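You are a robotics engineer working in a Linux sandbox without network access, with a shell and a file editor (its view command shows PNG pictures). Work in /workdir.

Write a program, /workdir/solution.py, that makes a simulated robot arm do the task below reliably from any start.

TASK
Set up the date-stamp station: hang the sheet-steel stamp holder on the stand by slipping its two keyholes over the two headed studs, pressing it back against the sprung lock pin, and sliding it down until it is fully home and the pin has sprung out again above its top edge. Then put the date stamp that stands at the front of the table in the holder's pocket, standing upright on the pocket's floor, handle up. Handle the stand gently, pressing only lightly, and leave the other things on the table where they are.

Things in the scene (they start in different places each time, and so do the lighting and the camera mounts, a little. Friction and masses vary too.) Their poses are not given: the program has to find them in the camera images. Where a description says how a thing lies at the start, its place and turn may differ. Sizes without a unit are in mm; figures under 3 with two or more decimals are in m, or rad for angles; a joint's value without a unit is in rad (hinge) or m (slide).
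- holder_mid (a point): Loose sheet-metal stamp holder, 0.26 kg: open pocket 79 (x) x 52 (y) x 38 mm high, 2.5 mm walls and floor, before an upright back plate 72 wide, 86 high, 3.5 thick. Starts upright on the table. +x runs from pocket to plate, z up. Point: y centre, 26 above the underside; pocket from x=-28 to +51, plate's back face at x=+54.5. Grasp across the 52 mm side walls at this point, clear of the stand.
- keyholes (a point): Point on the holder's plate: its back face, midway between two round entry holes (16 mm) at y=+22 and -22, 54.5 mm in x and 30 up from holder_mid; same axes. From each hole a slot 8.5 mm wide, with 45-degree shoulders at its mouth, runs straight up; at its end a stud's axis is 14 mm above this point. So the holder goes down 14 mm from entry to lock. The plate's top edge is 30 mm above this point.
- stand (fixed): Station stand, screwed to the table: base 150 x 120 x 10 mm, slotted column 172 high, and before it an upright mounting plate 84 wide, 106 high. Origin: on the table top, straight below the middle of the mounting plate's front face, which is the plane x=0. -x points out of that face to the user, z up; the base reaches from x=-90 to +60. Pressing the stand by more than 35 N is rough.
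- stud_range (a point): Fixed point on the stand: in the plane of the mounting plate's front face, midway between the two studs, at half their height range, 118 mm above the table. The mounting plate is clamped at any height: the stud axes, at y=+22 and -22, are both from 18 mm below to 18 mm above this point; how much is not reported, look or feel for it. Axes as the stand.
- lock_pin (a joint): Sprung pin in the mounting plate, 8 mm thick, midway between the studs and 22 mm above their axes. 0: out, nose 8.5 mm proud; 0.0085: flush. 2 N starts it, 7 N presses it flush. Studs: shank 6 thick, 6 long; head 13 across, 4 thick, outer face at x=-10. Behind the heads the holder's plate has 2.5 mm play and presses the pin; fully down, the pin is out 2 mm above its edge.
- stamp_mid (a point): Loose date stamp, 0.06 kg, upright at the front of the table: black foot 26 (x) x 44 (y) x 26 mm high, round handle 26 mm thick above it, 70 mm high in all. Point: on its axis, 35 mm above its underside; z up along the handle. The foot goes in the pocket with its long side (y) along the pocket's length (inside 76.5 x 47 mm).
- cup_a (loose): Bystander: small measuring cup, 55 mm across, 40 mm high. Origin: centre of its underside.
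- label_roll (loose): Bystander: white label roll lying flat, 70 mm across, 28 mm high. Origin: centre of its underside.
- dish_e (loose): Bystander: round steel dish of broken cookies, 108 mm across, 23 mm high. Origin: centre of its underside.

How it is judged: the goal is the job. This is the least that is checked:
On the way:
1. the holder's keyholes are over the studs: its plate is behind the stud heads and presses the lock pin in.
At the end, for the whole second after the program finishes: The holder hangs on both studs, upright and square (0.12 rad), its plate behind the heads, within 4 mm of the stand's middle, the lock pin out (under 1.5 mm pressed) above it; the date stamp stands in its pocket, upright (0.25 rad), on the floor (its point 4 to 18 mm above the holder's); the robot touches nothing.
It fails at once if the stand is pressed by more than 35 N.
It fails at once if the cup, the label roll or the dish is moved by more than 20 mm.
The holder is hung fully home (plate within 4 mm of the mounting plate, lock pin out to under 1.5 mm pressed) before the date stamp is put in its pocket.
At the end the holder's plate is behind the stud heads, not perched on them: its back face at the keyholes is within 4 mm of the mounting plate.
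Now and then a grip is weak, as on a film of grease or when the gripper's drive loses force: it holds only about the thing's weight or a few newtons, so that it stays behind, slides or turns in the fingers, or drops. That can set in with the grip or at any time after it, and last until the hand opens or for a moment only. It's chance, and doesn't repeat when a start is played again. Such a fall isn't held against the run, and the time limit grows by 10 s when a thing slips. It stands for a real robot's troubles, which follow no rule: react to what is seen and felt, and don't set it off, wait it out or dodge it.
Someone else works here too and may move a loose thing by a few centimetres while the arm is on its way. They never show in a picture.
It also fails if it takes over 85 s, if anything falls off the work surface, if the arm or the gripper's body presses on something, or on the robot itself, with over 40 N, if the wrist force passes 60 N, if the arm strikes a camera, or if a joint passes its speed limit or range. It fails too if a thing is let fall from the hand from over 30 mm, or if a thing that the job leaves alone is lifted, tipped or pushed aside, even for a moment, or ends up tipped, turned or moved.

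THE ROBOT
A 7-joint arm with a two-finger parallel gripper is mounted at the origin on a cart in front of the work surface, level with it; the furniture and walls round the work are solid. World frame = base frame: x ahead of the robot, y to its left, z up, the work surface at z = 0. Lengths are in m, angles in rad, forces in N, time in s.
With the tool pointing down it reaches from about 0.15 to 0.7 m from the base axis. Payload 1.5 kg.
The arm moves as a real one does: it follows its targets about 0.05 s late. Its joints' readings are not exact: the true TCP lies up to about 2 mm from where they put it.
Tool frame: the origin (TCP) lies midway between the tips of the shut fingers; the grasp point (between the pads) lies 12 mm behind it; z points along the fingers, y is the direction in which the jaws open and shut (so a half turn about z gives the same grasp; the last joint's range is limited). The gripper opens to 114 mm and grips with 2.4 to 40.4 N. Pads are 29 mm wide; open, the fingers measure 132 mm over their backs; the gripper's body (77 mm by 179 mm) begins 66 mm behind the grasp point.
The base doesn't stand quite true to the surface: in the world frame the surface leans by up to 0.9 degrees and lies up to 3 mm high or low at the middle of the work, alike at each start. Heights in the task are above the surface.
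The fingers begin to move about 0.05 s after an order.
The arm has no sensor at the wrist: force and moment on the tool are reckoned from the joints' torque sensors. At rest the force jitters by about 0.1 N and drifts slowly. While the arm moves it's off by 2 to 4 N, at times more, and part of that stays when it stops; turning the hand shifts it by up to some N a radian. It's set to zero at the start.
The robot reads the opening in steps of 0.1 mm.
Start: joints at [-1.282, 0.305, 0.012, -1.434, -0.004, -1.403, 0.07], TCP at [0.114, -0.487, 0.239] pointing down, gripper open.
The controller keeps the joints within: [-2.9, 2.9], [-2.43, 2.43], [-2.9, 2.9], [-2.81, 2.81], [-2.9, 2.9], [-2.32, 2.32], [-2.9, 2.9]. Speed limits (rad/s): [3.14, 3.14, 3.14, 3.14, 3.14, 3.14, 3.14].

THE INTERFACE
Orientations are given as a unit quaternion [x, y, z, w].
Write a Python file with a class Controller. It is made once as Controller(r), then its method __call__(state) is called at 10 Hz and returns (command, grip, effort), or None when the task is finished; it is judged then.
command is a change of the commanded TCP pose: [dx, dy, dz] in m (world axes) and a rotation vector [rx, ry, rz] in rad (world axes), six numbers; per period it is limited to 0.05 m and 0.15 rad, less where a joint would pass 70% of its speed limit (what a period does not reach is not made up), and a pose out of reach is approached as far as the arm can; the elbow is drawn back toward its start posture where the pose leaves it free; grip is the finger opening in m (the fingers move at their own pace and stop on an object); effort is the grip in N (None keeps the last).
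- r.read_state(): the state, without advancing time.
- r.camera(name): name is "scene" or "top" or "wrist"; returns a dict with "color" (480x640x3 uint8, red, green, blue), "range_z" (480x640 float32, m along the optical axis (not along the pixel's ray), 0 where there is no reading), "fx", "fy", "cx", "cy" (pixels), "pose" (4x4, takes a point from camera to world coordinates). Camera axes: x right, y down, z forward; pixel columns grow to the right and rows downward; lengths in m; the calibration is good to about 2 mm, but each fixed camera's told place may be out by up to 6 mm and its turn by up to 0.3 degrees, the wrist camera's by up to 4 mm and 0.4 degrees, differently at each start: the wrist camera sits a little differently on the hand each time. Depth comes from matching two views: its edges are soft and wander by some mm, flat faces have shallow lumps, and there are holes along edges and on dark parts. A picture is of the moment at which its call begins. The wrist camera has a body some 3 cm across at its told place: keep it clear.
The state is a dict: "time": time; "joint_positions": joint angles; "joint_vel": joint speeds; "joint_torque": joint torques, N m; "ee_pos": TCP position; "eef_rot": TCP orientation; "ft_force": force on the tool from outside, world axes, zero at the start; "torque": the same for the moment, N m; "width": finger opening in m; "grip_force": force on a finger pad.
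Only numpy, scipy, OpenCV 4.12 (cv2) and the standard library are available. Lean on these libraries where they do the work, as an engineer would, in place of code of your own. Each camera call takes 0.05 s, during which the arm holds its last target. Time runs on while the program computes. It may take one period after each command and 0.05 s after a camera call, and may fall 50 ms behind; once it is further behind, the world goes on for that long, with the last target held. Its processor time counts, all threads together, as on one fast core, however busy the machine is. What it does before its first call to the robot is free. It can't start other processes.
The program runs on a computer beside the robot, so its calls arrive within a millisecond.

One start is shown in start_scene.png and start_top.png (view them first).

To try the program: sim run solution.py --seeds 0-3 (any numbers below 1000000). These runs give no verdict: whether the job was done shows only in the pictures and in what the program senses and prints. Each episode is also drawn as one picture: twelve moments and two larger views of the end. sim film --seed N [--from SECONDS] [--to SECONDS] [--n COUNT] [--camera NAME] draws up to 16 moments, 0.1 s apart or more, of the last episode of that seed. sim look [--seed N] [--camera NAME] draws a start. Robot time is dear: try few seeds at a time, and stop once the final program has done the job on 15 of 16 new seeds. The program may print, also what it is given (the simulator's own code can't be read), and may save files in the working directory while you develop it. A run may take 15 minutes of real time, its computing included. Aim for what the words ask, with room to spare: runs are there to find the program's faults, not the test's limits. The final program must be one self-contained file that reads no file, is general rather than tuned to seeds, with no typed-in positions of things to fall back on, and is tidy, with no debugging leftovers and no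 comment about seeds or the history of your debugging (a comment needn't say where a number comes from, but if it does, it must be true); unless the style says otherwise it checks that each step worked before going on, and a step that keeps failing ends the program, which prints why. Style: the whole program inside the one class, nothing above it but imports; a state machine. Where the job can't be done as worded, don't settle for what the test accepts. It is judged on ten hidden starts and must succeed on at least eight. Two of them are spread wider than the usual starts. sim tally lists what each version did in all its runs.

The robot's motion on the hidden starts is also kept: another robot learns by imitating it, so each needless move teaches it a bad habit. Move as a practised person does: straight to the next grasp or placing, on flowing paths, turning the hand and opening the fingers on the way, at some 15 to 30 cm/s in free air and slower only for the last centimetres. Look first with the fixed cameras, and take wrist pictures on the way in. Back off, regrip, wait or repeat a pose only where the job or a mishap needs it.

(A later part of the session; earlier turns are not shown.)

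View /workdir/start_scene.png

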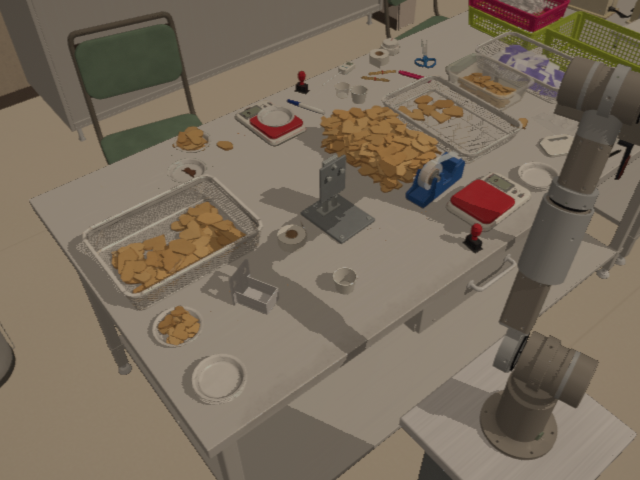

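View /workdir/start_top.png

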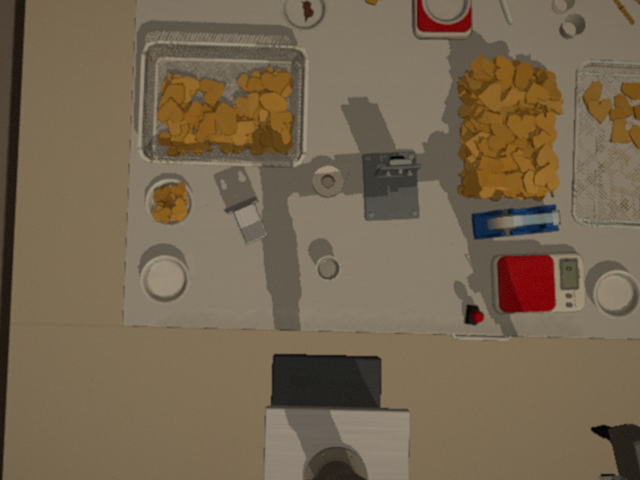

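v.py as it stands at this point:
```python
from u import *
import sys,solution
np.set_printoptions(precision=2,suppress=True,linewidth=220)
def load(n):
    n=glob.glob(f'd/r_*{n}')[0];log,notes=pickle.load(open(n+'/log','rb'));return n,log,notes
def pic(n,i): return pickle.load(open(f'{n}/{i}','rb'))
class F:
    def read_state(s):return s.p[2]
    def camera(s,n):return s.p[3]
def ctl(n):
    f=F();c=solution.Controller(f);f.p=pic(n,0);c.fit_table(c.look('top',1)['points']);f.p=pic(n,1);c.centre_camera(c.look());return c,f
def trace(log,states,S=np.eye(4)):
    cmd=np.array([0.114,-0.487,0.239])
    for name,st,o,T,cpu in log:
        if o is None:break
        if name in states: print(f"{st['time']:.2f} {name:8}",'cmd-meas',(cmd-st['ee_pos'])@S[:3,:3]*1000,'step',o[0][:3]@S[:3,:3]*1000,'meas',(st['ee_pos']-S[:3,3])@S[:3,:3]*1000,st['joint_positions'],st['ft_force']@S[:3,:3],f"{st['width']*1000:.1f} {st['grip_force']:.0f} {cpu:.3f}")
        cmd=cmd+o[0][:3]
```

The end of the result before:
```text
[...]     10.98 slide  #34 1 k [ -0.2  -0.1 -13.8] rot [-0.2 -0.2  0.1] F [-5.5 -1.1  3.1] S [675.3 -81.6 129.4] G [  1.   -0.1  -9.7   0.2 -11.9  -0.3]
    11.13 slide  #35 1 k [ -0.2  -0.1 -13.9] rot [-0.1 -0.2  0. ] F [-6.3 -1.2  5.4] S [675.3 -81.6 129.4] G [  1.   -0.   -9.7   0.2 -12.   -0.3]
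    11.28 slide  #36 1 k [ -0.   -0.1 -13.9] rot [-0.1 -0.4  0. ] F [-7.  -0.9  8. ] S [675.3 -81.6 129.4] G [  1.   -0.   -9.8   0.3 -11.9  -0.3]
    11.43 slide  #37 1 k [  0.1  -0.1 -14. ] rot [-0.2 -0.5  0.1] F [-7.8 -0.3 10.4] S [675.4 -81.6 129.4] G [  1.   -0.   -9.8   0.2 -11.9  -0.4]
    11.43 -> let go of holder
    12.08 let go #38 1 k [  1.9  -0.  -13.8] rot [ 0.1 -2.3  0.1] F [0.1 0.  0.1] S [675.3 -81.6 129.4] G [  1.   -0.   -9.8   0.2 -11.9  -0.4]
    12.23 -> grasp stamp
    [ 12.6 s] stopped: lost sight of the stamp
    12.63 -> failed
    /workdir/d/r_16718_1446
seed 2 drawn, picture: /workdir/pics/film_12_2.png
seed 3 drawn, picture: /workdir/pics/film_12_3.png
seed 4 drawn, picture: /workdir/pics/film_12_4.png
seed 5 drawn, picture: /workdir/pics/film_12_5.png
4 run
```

```bash
cd /workdir; python3 -c "
from v import *
for r in('1445','1446'):
  n,log,notes=load(r);trace(log[:88 if r=='1446' else 68][:],['carry holder','align'],notes[5][2])
ims=[]
n,log,notes=load('1449')
for i in(5,6,7,9):ims.append(bgr(pic(n,i)[3]))
n,log,notes=load('1446')
ims+=[bgr(pic(n,39)[3]),bgr(pic(n,0)[3])]
cv2.imwrite('m.png',np.vstack([np.hstack(ims[:3]),np.hstack(ims[3:])]))
"
```

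View /workdir/m.png

```text
3.82 carry holder cmd-meas [ 0.04 -0.54  0.62] step [-0.13 -0.08  3.8 ] meas [-157.46 -134.36 -118.48] [-0.26  0.4   0.17 -2.02 -0.19 -0.55  0.25] [-0.78  0.58  3.38] 51.9 40 0.027
3.97 carry holder cmd-meas [ 1.21 -0.56  4.35] step [-0.26 -0.17  7.6 ] meas [-158.75 -134.43 -118.41] [-0.25  0.4   0.16 -2.01 -0.18 -0.55  0.24] [0.58 0.18 0.3 ] 51.9 40 0.000
4.07 carry holder cmd-meas [ 4.91 -0.09  9.3 ] step [-0.39 -0.25 11.41] meas [-162.72 -135.06 -115.75] [-0.25  0.39  0.16 -2.01 -0.17 -0.57  0.23] [-0.5   1.07 -2.69] 51.9 40 0.000
4.17 carry holder cmd-meas [ 3.17  0.3  10.19] step [-0.52 -0.33 15.21] meas [-161.37 -135.7  -105.24] [-0.25  0.37  0.15 -2.   -0.15 -0.59  0.22] [-1.87  0.66 -2.23] 51.9 40 0.000
4.27 carry holder cmd-meas [ 1.65 -0.12 10.55] step [ 1.86  4.85 15.27] meas [-160.37 -135.62  -90.39] [-0.24  0.35  0.15 -1.98 -0.14 -0.63  0.21] [ 0.76 -0.03 -4.26] 51.9 40 0.027
4.42 carry holder cmd-meas [ 3.86  3.59 10.4 ] step [ 4.37 10.12 11.52] meas [-160.73 -134.48  -74.98] [-0.24  0.32  0.14 -1.96 -0.13 -0.67  0.2 ] [-3.31  0.32 -3.6 ] 51.9 40 0.000
4.52 carry holder cmd-meas [3.44 9.09 7.62] step [ 6.89 15.39  7.78] meas [-155.93 -129.86  -60.67] [-0.22  0.31  0.14 -1.94 -0.13 -0.71  0.21] [-0.09 -1.25 -0.5 ] 51.9 40 0.000
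4.62 carry holder cmd-meas [ 4.4  10.65  5.33] step [ 9.4  20.65  4.04] meas [-150.01 -116.03  -50.6 ] [-0.19  0.31  0.14 -1.91 -0.13 -0.74  0.23] [ 0.67  0.16 -3.58] 51.9 40 0.001
4.72 carry holder cmd-meas [ 4.68 14.13  1.02] step [11.92 25.92  0.29] meas [-140.88  -98.86  -42.26] [-0.15  0.31  0.14 -1.88 -0.14 -0.76  0.27] [ 0.38 -0.15 -2.27] 51.9 40 0.000
4.82 carry holder cmd-meas [ 5.66 17.13 -1.47] step [11.53 20.84  0.19] meas [-129.94  -75.94  -39.48] [-0.11  0.34  0.14 -1.84 -0.15 -0.78  0.31] [ 0.38 -0.15 -1.88] 51.9 40 0.028
4.97 carry holder cmd-meas [ 7.77  9.06 -0.7 ] step [11.14 15.76  0.09] meas [-120.53  -47.03  -40.06] [-0.06  0.36  0.15 -1.8  -0.16 -0.8   0.35] [-2.82  0.31 -3.8 ] 51.9 40 0.000
5.07 carry holder cmd-meas [ 5.69 11.67 -0.79] step [10.76 10.68 -0.01] meas [-107.3   -33.88  -39.88] [-0.04  0.39  0.15 -1.75 -0.17 -0.81  0.38] [-0.1   0.27 -2.08] 51.9 40 0.000
5.17 align    cmd-meas [ 6.38  2.23 -0.77] step [19.7   6.09 -1.55] meas [-97.23 -13.77 -39.91] [-0.01  0.42  0.15 -1.71 -0.18 -0.82  0.39] [-0.89  0.94 -2.83] 51.9 40 0.029
5.32 align    cmd-meas [12.59  2.44 -0.86] step [4.08 1.32 0.94] meas [-83.75  -7.88 -41.37] [-0.01  0.45  0.15 -1.66 -0.18 -0.85  0.4 ] [-3.03 -0.59 -4.12] 51.9 40 0.038
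5.47 align    cmd-meas [3.99 2.63 0.4 ] step [0.71 1.14 1.16] meas [-71.07  -6.75 -41.69] [-0.    0.48  0.15 -1.62 -0.18 -0.86  0.4 ] [-2.42 -1.78 -3.64] 51.9 40 0.039
5.62 align    cmd-meas [1.17 0.23 0.78] step [-1.71  1.27  2.16] meas [-67.53  -3.22 -40.9 ] [ 0.01  0.49  0.14 -1.61 -0.19 -0.87  0.43] [-0.61 -0.29 -2.62] 51.9 40 0.042
5.77 align    cmd-meas [-0.28 -0.34  1.47] step [-0.09  0.05  0.17] meas [-67.79  -1.38 -39.44] [ 0.02  0.49  0.13 -1.6  -0.18 -0.88  0.44] [-0.22 -0.95 -1.75] 51.9 40 0.037
5.92 align    cmd-meas [ 0.5  -2.83  0.53] step [ 0.15 -0.15 -0.21] meas [-68.66   1.16 -38.33] [ 0.03  0.49  0.12 -1.59 -0.18 -0.89  0.44] [-2.23  1.86 -2.64] 51.9 40 0.039
6.07 align    cmd-meas [ 0.02 -1.1   0.18] step [ 0.08  0.07 -0.24] meas [-68.04  -0.72 -38.18] [ 0.03  0.49  0.12 -1.59 -0.17 -0.89  0.44] [-0.59  0.62 -2.97] 51.9 40 0.064
6.22 align    cmd-meas [-0.26  0.32  0.31] step [ 0.04  0.27 -0.18] meas [-67.67  -2.07 -38.55] [ 0.03  0.49  0.11 -1.59 -0.17 -0.89  0.44] [ 0.68  0.52 -2.27] 51.9 40 0.037
6.37 align    cmd-meas [-0.27  1.18  0.44] step [ 0.06  0.37 -0.15] meas [-67.62  -2.66 -38.86] [ 0.04  0.5   0.11 -1.59 -0.17 -0.89  0.44] [ 1.31 -0.55 -3.37] 51.9 40 0.042
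6.52 align    cmd-meas [-0.42  1.29  0.44] step [ 0.03  0.31 -0.14] meas [-67.41  -2.4  -39.01] [ 0.04  0.5   0.1  -1.59 -0.16 -0.88  0.43] [-0.74 -1.04 -3.34] 51.9 40 0.038
6.67 align    cmd-meas [-0.4   0.67  0.42] step [ 0.    0.22 -0.09] meas [-67.4   -1.47 -39.14] [ 0.04  0.5   0.1  -1.59 -0.16 -0.88  0.43] [-0.73  0.1  -2.97] 51.9 40 0.040
6.82 align    cmd-meas [-0.25 -0.39  0.45] step [ 0.03 -0.01 -0.1 ] meas [-67.56  -0.19 -39.26] [ 0.05  0.5   0.09 -1.59 -0.16 -0.88  0.43] [ 0.78  0.27 -2.52] 51.9 40 0.041
6.97 align    cmd-meas [-0.06 -1.2   0.43] step [ 0.02 -0.06 -0.05] meas [-67.71   0.61 -39.34] [ 0.05  0.5   0.09 -1.59 -0.16 -0.88  0.43] [-0.19  0.46 -2.44] 51.9 40 0.041
7.12 align    cmd-meas [-0.03 -1.7   0.45] step [ 0.02 -0.14 -0.02] meas [-67.72   1.05 -39.42] [ 0.06  0.5   0.08 -1.58 -0.15 -0.88  0.43] [-0.75 -0.19 -2.34] 51.9 40 0.041
7.27 align    cmd-meas [-0.18 -1.84  0.43] step [ 0.02 -0.14 -0.04] meas [-67.54   1.05 -39.42] [ 0.06  0.5   0.08 -1.58 -0.15 -0.88  0.42] [-1.84  0.45 -1.87] 51.9 40 0.039
4.73 carry holder cmd-meas [ 0.09 -0.58  0.63] step [-0.13 -0.05  3.52] meas [-302.62  308.03 -117.12] [ 0.4   0.39  0.42 -2.05 -0.53 -0.7   1.4 ] [ 0.3  -1.75  2.  ] 51.9 40 0.028
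4.88 carry holder cmd-meas [ 0.46 -0.26  3.97] step [-0.26 -0.1   7.04] meas [-303.11  307.66 -116.94] [ 0.41  0.39  0.41 -2.05 -0.52 -0.7   1.39] [-0.96 -1.64 -1.54] 51.9 40 0.000
4.98 carry holder cmd-meas [2.63 2.72 8.03] step [-0.39 -0.15 10.56] meas [-305.55  304.58 -113.96] [ 0.43  0.39  0.39 -2.04 -0.49 -0.72  1.37] [-1.11 -2.38 -3.13] 51.9 40 0.000
5.08 carry holder cmd-meas [1.31 2.94 9.11] step [-0.52 -0.2  14.08] meas [-304.62  304.22 -104.48] [ 0.43  0.37  0.38 -2.03 -0.47 -0.73  1.35] [-0.87 -1.96 -2.04] 51.9 40 0.000
5.18 carry holder cmd-meas [0.2  1.83 9.23] step [-0.65 -0.25 17.6 ] meas [-304.03  305.12  -90.52] [ 0.44  0.35  0.38 -2.01 -0.44 -0.76  1.32] [-0.95 -1.77 -3.09] 51.9 40 0.000
5.28 carry holder cmd-meas [ 0.47  1.19 10.5 ] step [ 2.49 -5.01 14.11] meas [-304.95  305.51  -74.18] [ 0.44  0.32  0.37 -1.99 -0.41 -0.8   1.28] [-0.41 -2.6  -3.88] 51.9 40 0.030
5.43 carry holder cmd-meas [ 3.57 -5.7   8.42] step [ 5.62 -9.78 10.61] meas [-305.57  307.39  -58.  ] [ 0.45  0.3   0.37 -1.97 -0.38 -0.83  1.24] [-0.49 -1.86 -4.43] 51.9 40 0.000
5.53 carry holder cmd-meas [ 5.67 -8.53  6.57] step [  8.76 -14.54   7.11] meas [-302.04  300.44  -45.54] [ 0.44  0.27  0.35 -1.96 -0.35 -0.85  1.19] [ 0.54 -0.9  -2.85] 51.9 40 0.000
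5.63 carry holder cmd-meas [  7.18 -10.92   4.63] step [ 11.9  -19.3    3.62] meas [-294.79  288.28  -36.49] [ 0.42  0.26  0.33 -1.95 -0.33 -0.87  1.13] [-1.29 -1.9  -2.22] 51.9 40 0.001
5.73 carry holder cmd-meas [  8.71 -13.06   2.99] step [ 15.04 -24.07   0.12] meas [-284.42  271.12  -31.23] [ 0.4   0.24  0.31 -1.95 -0.31 -0.87  1.06] [-0.51 -0.79 -1.35] 51.9 40 0.000
5.83 carry holder cmd-meas [ 10.01 -15.44   1.36] step [ 15.04 -24.07   0.12] meas [-270.69  249.43  -29.48] [ 0.36  0.24  0.28 -1.95 -0.29 -0.86  0.98] [-1.88 -1.51 -2.21] 51.9 40 0.000
5.93 carry holder cmd-meas [ 10.   -14.07   1.4 ] step [ 15.04 -24.07   0.12] meas [-255.64  224.    -29.4 ] [ 0.32  0.24  0.25 -1.95 -0.27 -0.84  0.89] [-0.57 -0.19 -2.52] 51.9 40 0.000
6.03 carry holder cmd-meas [  9.49 -14.05  -0.23] step [ 15.04 -24.07   0.12] meas [-240.09  199.91  -27.65] [ 0.27  0.24  0.22 -1.94 -0.25 -0.83  0.81] [ 0.09 -2.11 -2.48] 51.9 40 0.000
6.13 carry holder cmd-meas [  9.27 -14.63  -1.  ] step [ 15.04 -24.07   0.12] meas [-224.83  176.42  -26.76] [ 0.22  0.25  0.2  -1.93 -0.23 -0.82  0.72] [-1.61 -1.64 -1.98] 51.9 40 0.000
6.23 carry holder cmd-meas [  9.21 -14.71  -1.14] step [ 15.04 -24.07   0.12] meas [-209.74  152.43  -26.49] [ 0.18  0.26  0.18 -1.91 -0.21 -0.82  0.63] [ 1.13 -1.68 -3.54] 51.9 40 0.000
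6.33 carry holder cmd-meas [  9.13 -14.94  -1.19] step [ 15.04 -24.07   0.12] meas [-194.61  128.59  -26.33] [ 0.13  0.27  0.16 -1.89 -0.19 -0.81  0.54] [-1.22 -0.97 -3.05] 51.9 40 0.000
6.43 carry holder cmd-meas [  8.88 -15.22  -1.21] step [ 15.04 -24.07   0.12] meas [-179.33  104.81  -26.19] [ 0.08  0.29  0.15 -1.86 -0.17 -0.81  0.45] [-2.11 -0.86 -2.72] 51.9 40 0.000
6.53 carry holder cmd-meas [  8.39 -15.58  -1.33] step [ 15.04 -24.07   0.12] meas [-163.79   81.1   -25.94] [ 0.03  0.31  0.14 -1.83 -0.15 -0.81  0.37] [-0.98 -1.66 -2.63] 51.9 40 0.000
6.63 carry holder cmd-meas [  8.32 -15.73  -1.32] step [ 13.55 -19.24  -1.23] meas [-148.69   57.19  -25.84] [-0.03  0.34  0.13 -1.8  -0.13 -0.82  0.29] [-0.28 -2.58 -2.74] 51.9 40 0.026
6.78 carry holder cmd-meas [ 9.07 -8.62 -1.51] step [ 12.07 -14.42  -2.58] meas [-135.88   30.83  -26.88] [-0.08  0.36  0.12 -1.76 -0.12 -0.83  0.23] [-2.61 -3.33 -5.54] 51.9 40 0.000
6.88 carry holder cmd-meas [  6.42 -12.39  -2.72] step [10.59 -9.6  -3.93] meas [-121.16   20.18  -28.25] [-0.1   0.39  0.12 -1.72 -0.11 -0.83  0.18] [-0.95 -2.43 -1.33] 51.9 40 0.000
6.98 carry holder cmd-meas [ 5.83 -4.43 -3.32] step [ 9.1  -4.77 -5.28] meas [-109.99    2.63  -31.58] [-0.13  0.41  0.12 -1.69 -0.1  -0.84  0.14] [-1.32 -3.75 -3.28] 51.9 40 0.000
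7.08 align    cmd-meas [ 5.4   0.39 -3.51] step [ 15.4    0.12 -12.35] meas [-100.45   -6.97  -36.67] [-0.14  0.44  0.11 -1.67 -0.1  -0.84  0.13] [-1.25 -3.99 -2.46] 51.9 40 0.028
7.23 align    cmd-meas [ 7.73 -2.35 -6.58] step [6.21 1.52 3.01] meas [-87.38  -4.12 -45.95] [-0.14  0.48  0.11 -1.64 -0.1  -0.83  0.12] [-1.36 -3.17 -1.62] 51.9 40 0.042
7.38 align    cmd-meas [ 5.7  -2.56  3.48] step [3.7  1.52 5.25] meas [-79.15  -2.39 -53.01] [-0.14  0.51  0.11 -1.61 -0.1  -0.83  0.12] [-1.91 -3.39 -4.22] 51.9 40 0.040
7.53 align    cmd-meas [ 2.34 -0.4   2.92] step [0.98 1.57 6.68] meas [-72.09  -3.02 -47.19] [-0.14  0.51  0.11 -1.59 -0.1  -0.85  0.13] [-1.75 -0.89 -3.49] 51.9 40 0.038
7.68 align    cmd-meas [0.94 1.82 4.31] step [0.   0.08 0.17] meas [-69.71  -3.68 -41.91] [-0.13  0.51  0.11 -1.57 -0.1  -0.87  0.13] [-2.11 -2.63 -3.23] 51.9 40 0.040
7.83 align    cmd-meas [-0.11 -0.04  1.54] step [0.14 0.31 0.01] meas [-68.65  -1.74 -38.97] [-0.13  0.51  0.1  -1.56 -0.1  -0.88  0.13] [-1.14 -2.04 -4.06] 51.9 40 0.061
7.98 align    cmd-meas [ 0.02 -1.23  0.99] step [ 0.13 -0.03 -0.19] meas [-68.65  -0.24 -38.41] [-0.12  0.51  0.1  -1.56 -0.1  -0.88  0.13] [-0.64 -1.76 -3.2 ] 51.9 40 0.041
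8.13 align    cmd-meas [-0.25 -1.83  0.01] step [ 0.07 -0.09 -0.29] meas [-68.24   0.32 -37.62] [-0.12  0.51  0.1  -1.56 -0.09 -0.88  0.13] [-1.78 -1.06 -2.36] 51.9 40 0.043
8.28 align    cmd-meas [-0.41 -1.32 -0.69] step [ 0.05  0.01 -0.32] meas [-68.02  -0.27 -37.21] [-0.12  0.51  0.09 -1.56 -0.09 -0.88  0.12] [-1.42 -2.01 -2.98] 51.9 40 0.041
8.43 align    cmd-meas [-0.46 -0.27 -0.56] step [ 0.06  0.21 -0.26] meas [-67.92  -1.32 -37.66] [-0.12  0.51  0.09 -1.55 -0.09 -0.88  0.12] [-0.12 -1.77 -2.52] 51.9 40 0.049
8.58 align    cmd-meas [-0.36  0.79 -0.04] step [ 0.07  0.35 -0.14] meas [-67.96  -2.17 -38.44] [-0.12  0.52  0.09 -1.55 -0.08 -0.88  0.12] [-0.03 -1.09 -2.78] 51.9 40 0.040
8.73 align    cmd-meas [-0.3   1.74  0.29] step [ 0.08  0.41 -0.11] meas [-67.95  -2.76 -38.91] [-0.12  0.52  0.08 -1.55 -0.08 -0.88  0.12] [-0.25 -1.74 -2.05] 51.9 40 0.039
8.88 align    cmd-meas [-0.32  1.01  0.39] step [ 0.04  0.22 -0.06] meas [-67.85  -1.62 -39.12] [-0.12  0.52  0.08 -1.55 -0.08 -0.88  0.11] [-0.46 -2.69 -2.34] 51.9 40 0.042
9.03 align    cmd-meas [-0.39 -0.26  0.44] step [ 0.03  0.   -0.06] meas [-67.74  -0.13 -39.23] [-0.11  0.52  0.08 -1.55 -0.08 -0.88  0.11] [-1.31 -2.13 -2.63] 51.9 40 0.042
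```

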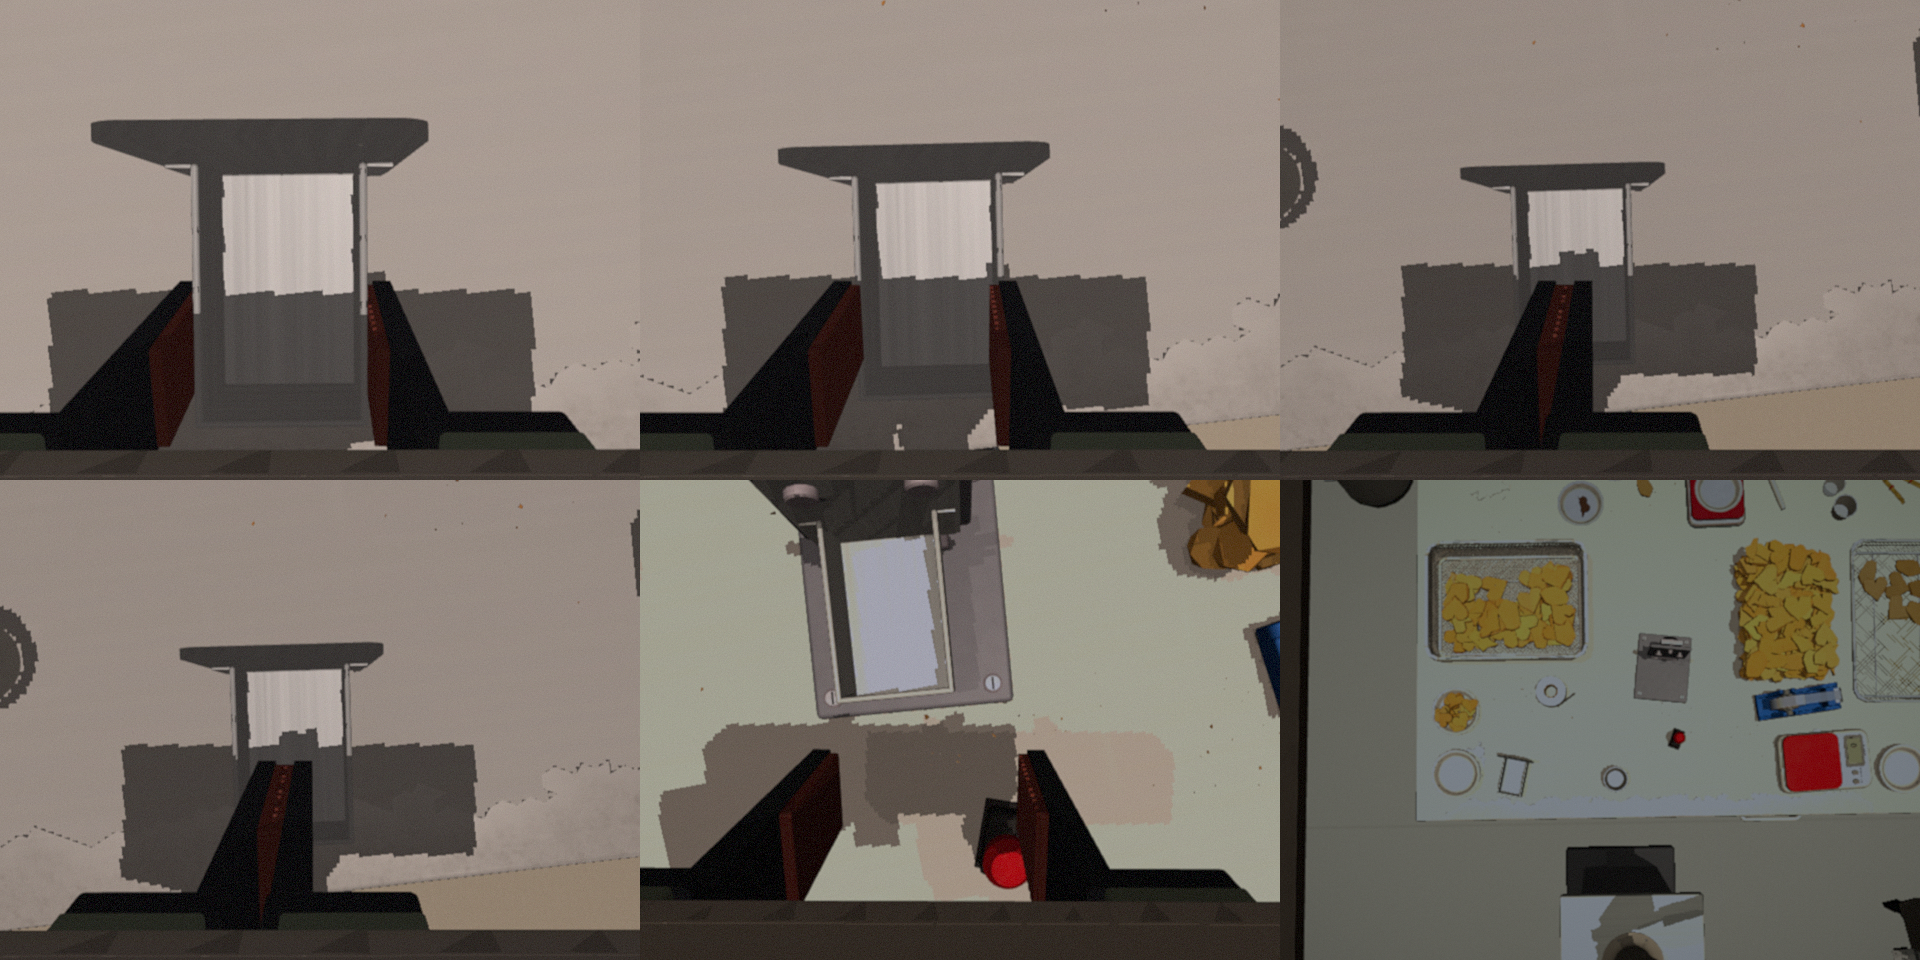

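```bash
cd /workdir; cat solution.py > exp.py; cat >> exp.py <<'E'

Base=Controller
class Controller(Base):
    def survey(s):
        np.set_printoptions(precision=1,suppress=True,linewidth=220)
        s.look();s.look();s.look();s.look();s.look()
        s.target=s.tool;s.halt(s.tool);s.opening=.05
        g=s.grip_pose(s.TILT);P=lambda x,y,z,a=0:s.pose(Rotation.from_euler('z',a).as_matrix(),(x,y,z+.13))@g
        laws=[(0,0,0),(.5,0,0),(1,0,0),(.5,0,.6),(0,.25,0),(1,.1,.8),(0,0,1),(.5,.2,.5)]
        for kp,ki,kd in laws:
          for side in(-.15,.25):
            yield from s.move(P(.45,side,.08),.3)
            yield from s.move(P(.555,0,.09),.28)
            yield from s.move(P(.585,0,.09),.1)
            ref=s.target.copy();I=np.zeros(3);ep=None;out=[];v=s.velocity;goal=P(.605,0.005,.085)
            for k in range(20):
                e=ref[:3,3]-.05*v-s.tool[:3,3];ep=e if ep is None else ep
                if k>1:I+=ki*e
                out.append((s.tool-goal)[:3,3]*1000)
                s.plan=s.plan[1:]+[s.displaced(s.plan[-1],s.limit((goal-s.plan[-1])[:3,3],.008),np.zeros(3))]
                new=goal.copy();new[:3,3]=np.mean(s.plan,0)[:3,3];v=(new-ref)[:3,3]*10;ref=new
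                yield s.command(s.displaced(ref,(kp*e+I+kd*(e-ep))*min(1,(k+1)/4),np.zeros(3)));ep=e
            o=np.array(out);print((kp,ki,kd),side,'y',o[4:,1],'\n                    z',o[4:,2])
        return 'done'
E
sim run exp.py --seeds 2
```

```text
seed 2: ran (67.15 s)
  peaks (forces smoothed over 0.04 s; joint_speed as a share of its limit): {'wrist_N': 14.15, 'joint_speed': 0.64}; upsets: ['stamp_holder was moved 19 mm at 9.9 s']
  printed:
    (0, 0, 0) -0.15 y [-7.1 -4.7 -2.5 -0.8  0.4 -0.1 -0.8 -1.1 -1.2 -1.3 -1.3 -1.3 -1.3 -1.3 -1.2 -1.1] 
                        z [4.8 3.4 2.4 1.9 1.9 2.  2.  2.  2.  2.  2.  2.  2.  2.  2.  2. ]
    (0, 0, 0) 0.25 y [-2.  -0.  -0.5 -0.7 -0.9 -0.9 -0.9 -0.9 -0.9 -1.  -1.5 -1.8 -2.  -1.9 -1.7 -1.5] 
                        z [4.4 3.2 2.3 2.  1.9 2.  2.  2.1 2.1 2.1 2.2 2.  1.9 1.9 1.9 2. ]
    (0.5, 0, 0) -0.15 y [-2.5 -2.3 -2.1 -1.9 -1.2 -0.5 -0.1  0.1 -0.2 -0.7 -0.7 -0.7 -0.8 -0.9 -0.8 -0.8] 
                        z [3.7 2.5 1.8 1.4 1.3 1.4 1.4 1.4 1.4 1.2 1.3 1.3 1.3 1.4 1.4 1.3]
    (0.5, 0, 0) 0.25 y [ 0.1 -1.2 -3.1 -2.8 -0.3  1.8 -0.3 -2.2 -3.2 -1.3  0.2  1.4  0.1 -1.1 -2.1 -2.5] 
                        z [3.5 2.6 1.8 1.4 1.3 1.2 1.2 1.2 1.2 1.1 1.1 1.  1.  0.8 0.9 1.2]
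    (1, 0, 0) -0.15 y [-3.8 -4.5 -1.5  1.6  1.3 -2.3 -2.5  2.5  1.5 -4.4 -5.3  3.3  4.4 -7.1 -8.2 10.9] 
                        z [3.3 2.3 1.6 1.  0.9 1.1 1.1 1.1 1.1 1.1 1.3 0.8 0.5 0.6 1.2 0.6]
    (1, 0, 0) 0.25 y [  0.3  -5.2  -7.2   3.5   6.6  -8.3  -9.6  14.    5.  -22.    0.7  25.4 -10.2 -26.4  24.9  18.5] 
                        z [ 3.2  2.5  1.8  0.7  0.4  0.5  1.2  0.2  0.   1.3  1.1 -0.1  0.7  3.1  0.7  0. ]
    (0.5, 0, 0.6) -0.15 y [-2.3 -2.5 -2.5 -2.2 -1.4 -0.9 -0.6 -0.5 -0.1  0.  -0.2 -0.6 -0.7 -0.7 -0.8 -0.9] 
                        z [3.9 2.7 2.  1.3 1.3 1.5 1.5 1.5 1.5 1.5 1.5 1.6 1.6 1.6 1.6 1.6]
    (0.5, 0, 0.6) 0.25 y [ -1.1  -5.4  -4.4   6.2  -1.4 -15.3   9.2  12.7 -28.5   2.4  39.2 -28.3 -38.9  24.4  21.5 -29.6] 
                        z [ 3.8  2.8  1.8  1.1  1.3  2.2  0.8 -0.4  1.7  0.9 -1.7  1.2  2.5  0.4 -0.3  2.4]
    (0, 0.25, 0) -0.15 y [-2.1 -3.3 -4.4 -5.1 -3.4 -1.4  0.4  2.   3.2  2.7  1.9  0.8 -0.6 -1.6 -2.1 -2.2] 
                        z [ 3.7  1.8  0.7  0.3  0.2  0.2  0.2  0.3  0.3  0.1  0.  -0.   0.   0.   0.   0. ]
    (0, 0.25, 0) 0.25 y [-1.9  0.3  2.   1.4 -0.4 -1.8 -2.7 -2.7 -1.4 -0.4  0.3  0.8  1.1  1.6  2.   2.1] 
                        z [ 3.4  1.6  0.6  0.3  0.3  0.2  0.2  0.2  0.1  0.1  0.1 -0.4 -1.2 -1.  -0.2  0.3]
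    (1, 0.1, 0.8) -0.15 y [ -3.2  -3.4  -1.6   1.1   0.7  -5.   -2.2  13.1  -6.4 -26.7  36.   38.8 -20.9 -48.8  20.8  43.2] 
                        z [ 3.3  2.   1.6  0.6  0.7  1.   0.  -0.7 -0.3  2.3 -1.2 -2.7 -0.4  3.2  0.6 -1.6]
    (1, 0.1, 0.8) 0.25 y [ -3.  -13.6   2.6  20.9 -31.6 -32.8  28.8  35.9 -25.9 -43.   24.2  46.3 -18.8 -45.4  23.9  46.1] 
                        z [ 3.6  2.6  1.2 -0.6  0.9  2.6 -0.7 -2.2  0.6  3.4  0.  -3.  -0.1  2.7  0.2 -2.1]
    (0, 0, 1) -0.15 y [-0.9 -0.6 -0.5 -0.5 -0.6 -0.7 -0.7 -0.7 -0.8 -0.7 -1.1 -1.4 -1.6 -1.7 -1.9 -1.6] 
                        z [4.6 3.6 2.6 2.  2.1 2.1 2.1 2.1 2.1 2.1 2.2 2.2 2.1 2.  1.9 1.9]
    (0, 0, 1) 0.25 y [ -1.9  -4.7  -4.4   4.2  -2.2 -13.8   9.1   6.1 -28.4  15.9  32.  -26.8  -9.1  30.4 -35.8 -34.8] 
                        z [ 4.7  3.7  2.4  2.   2.2  3.1  1.7  0.8  3.1  0.5 -1.7  1.6  1.9 -0.7  2.1  3.1]
    (0.5, 0.2, 0.5) -0.15 y [-2.9 -3.7 -3.3 -0.8  1.2  0.2 -1.9 -1.2  1.7  1.7 -2.5 -3.8  2.6  1.3 -7.8 -1.4] 
                        z [ 3.3  2.   1.4  0.4  0.3  0.8  0.8  1.   0.7 -0.4 -0.3 -0.2 -0.4 -0.5  0.3  0.6]
    (0.5, 0.2, 0.5) 0.25 y [  0.2  -3.2  -5.8   2.2   5.3  -9.   -5.7  17.1  -3.2 -24.7  21.8  18.4 -32.6  -4.1  34.2 -29.1] 
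                        z [ 3.2  2.1  1.3  0.4  0.1  0.4  0.8 -0.3 -0.1  1.9 -0.6 -1.6  0.6  0.5 -2.   0.3]
seed 2 drawn, picture: /workdir/pics/film_13_2.png
1 run
```

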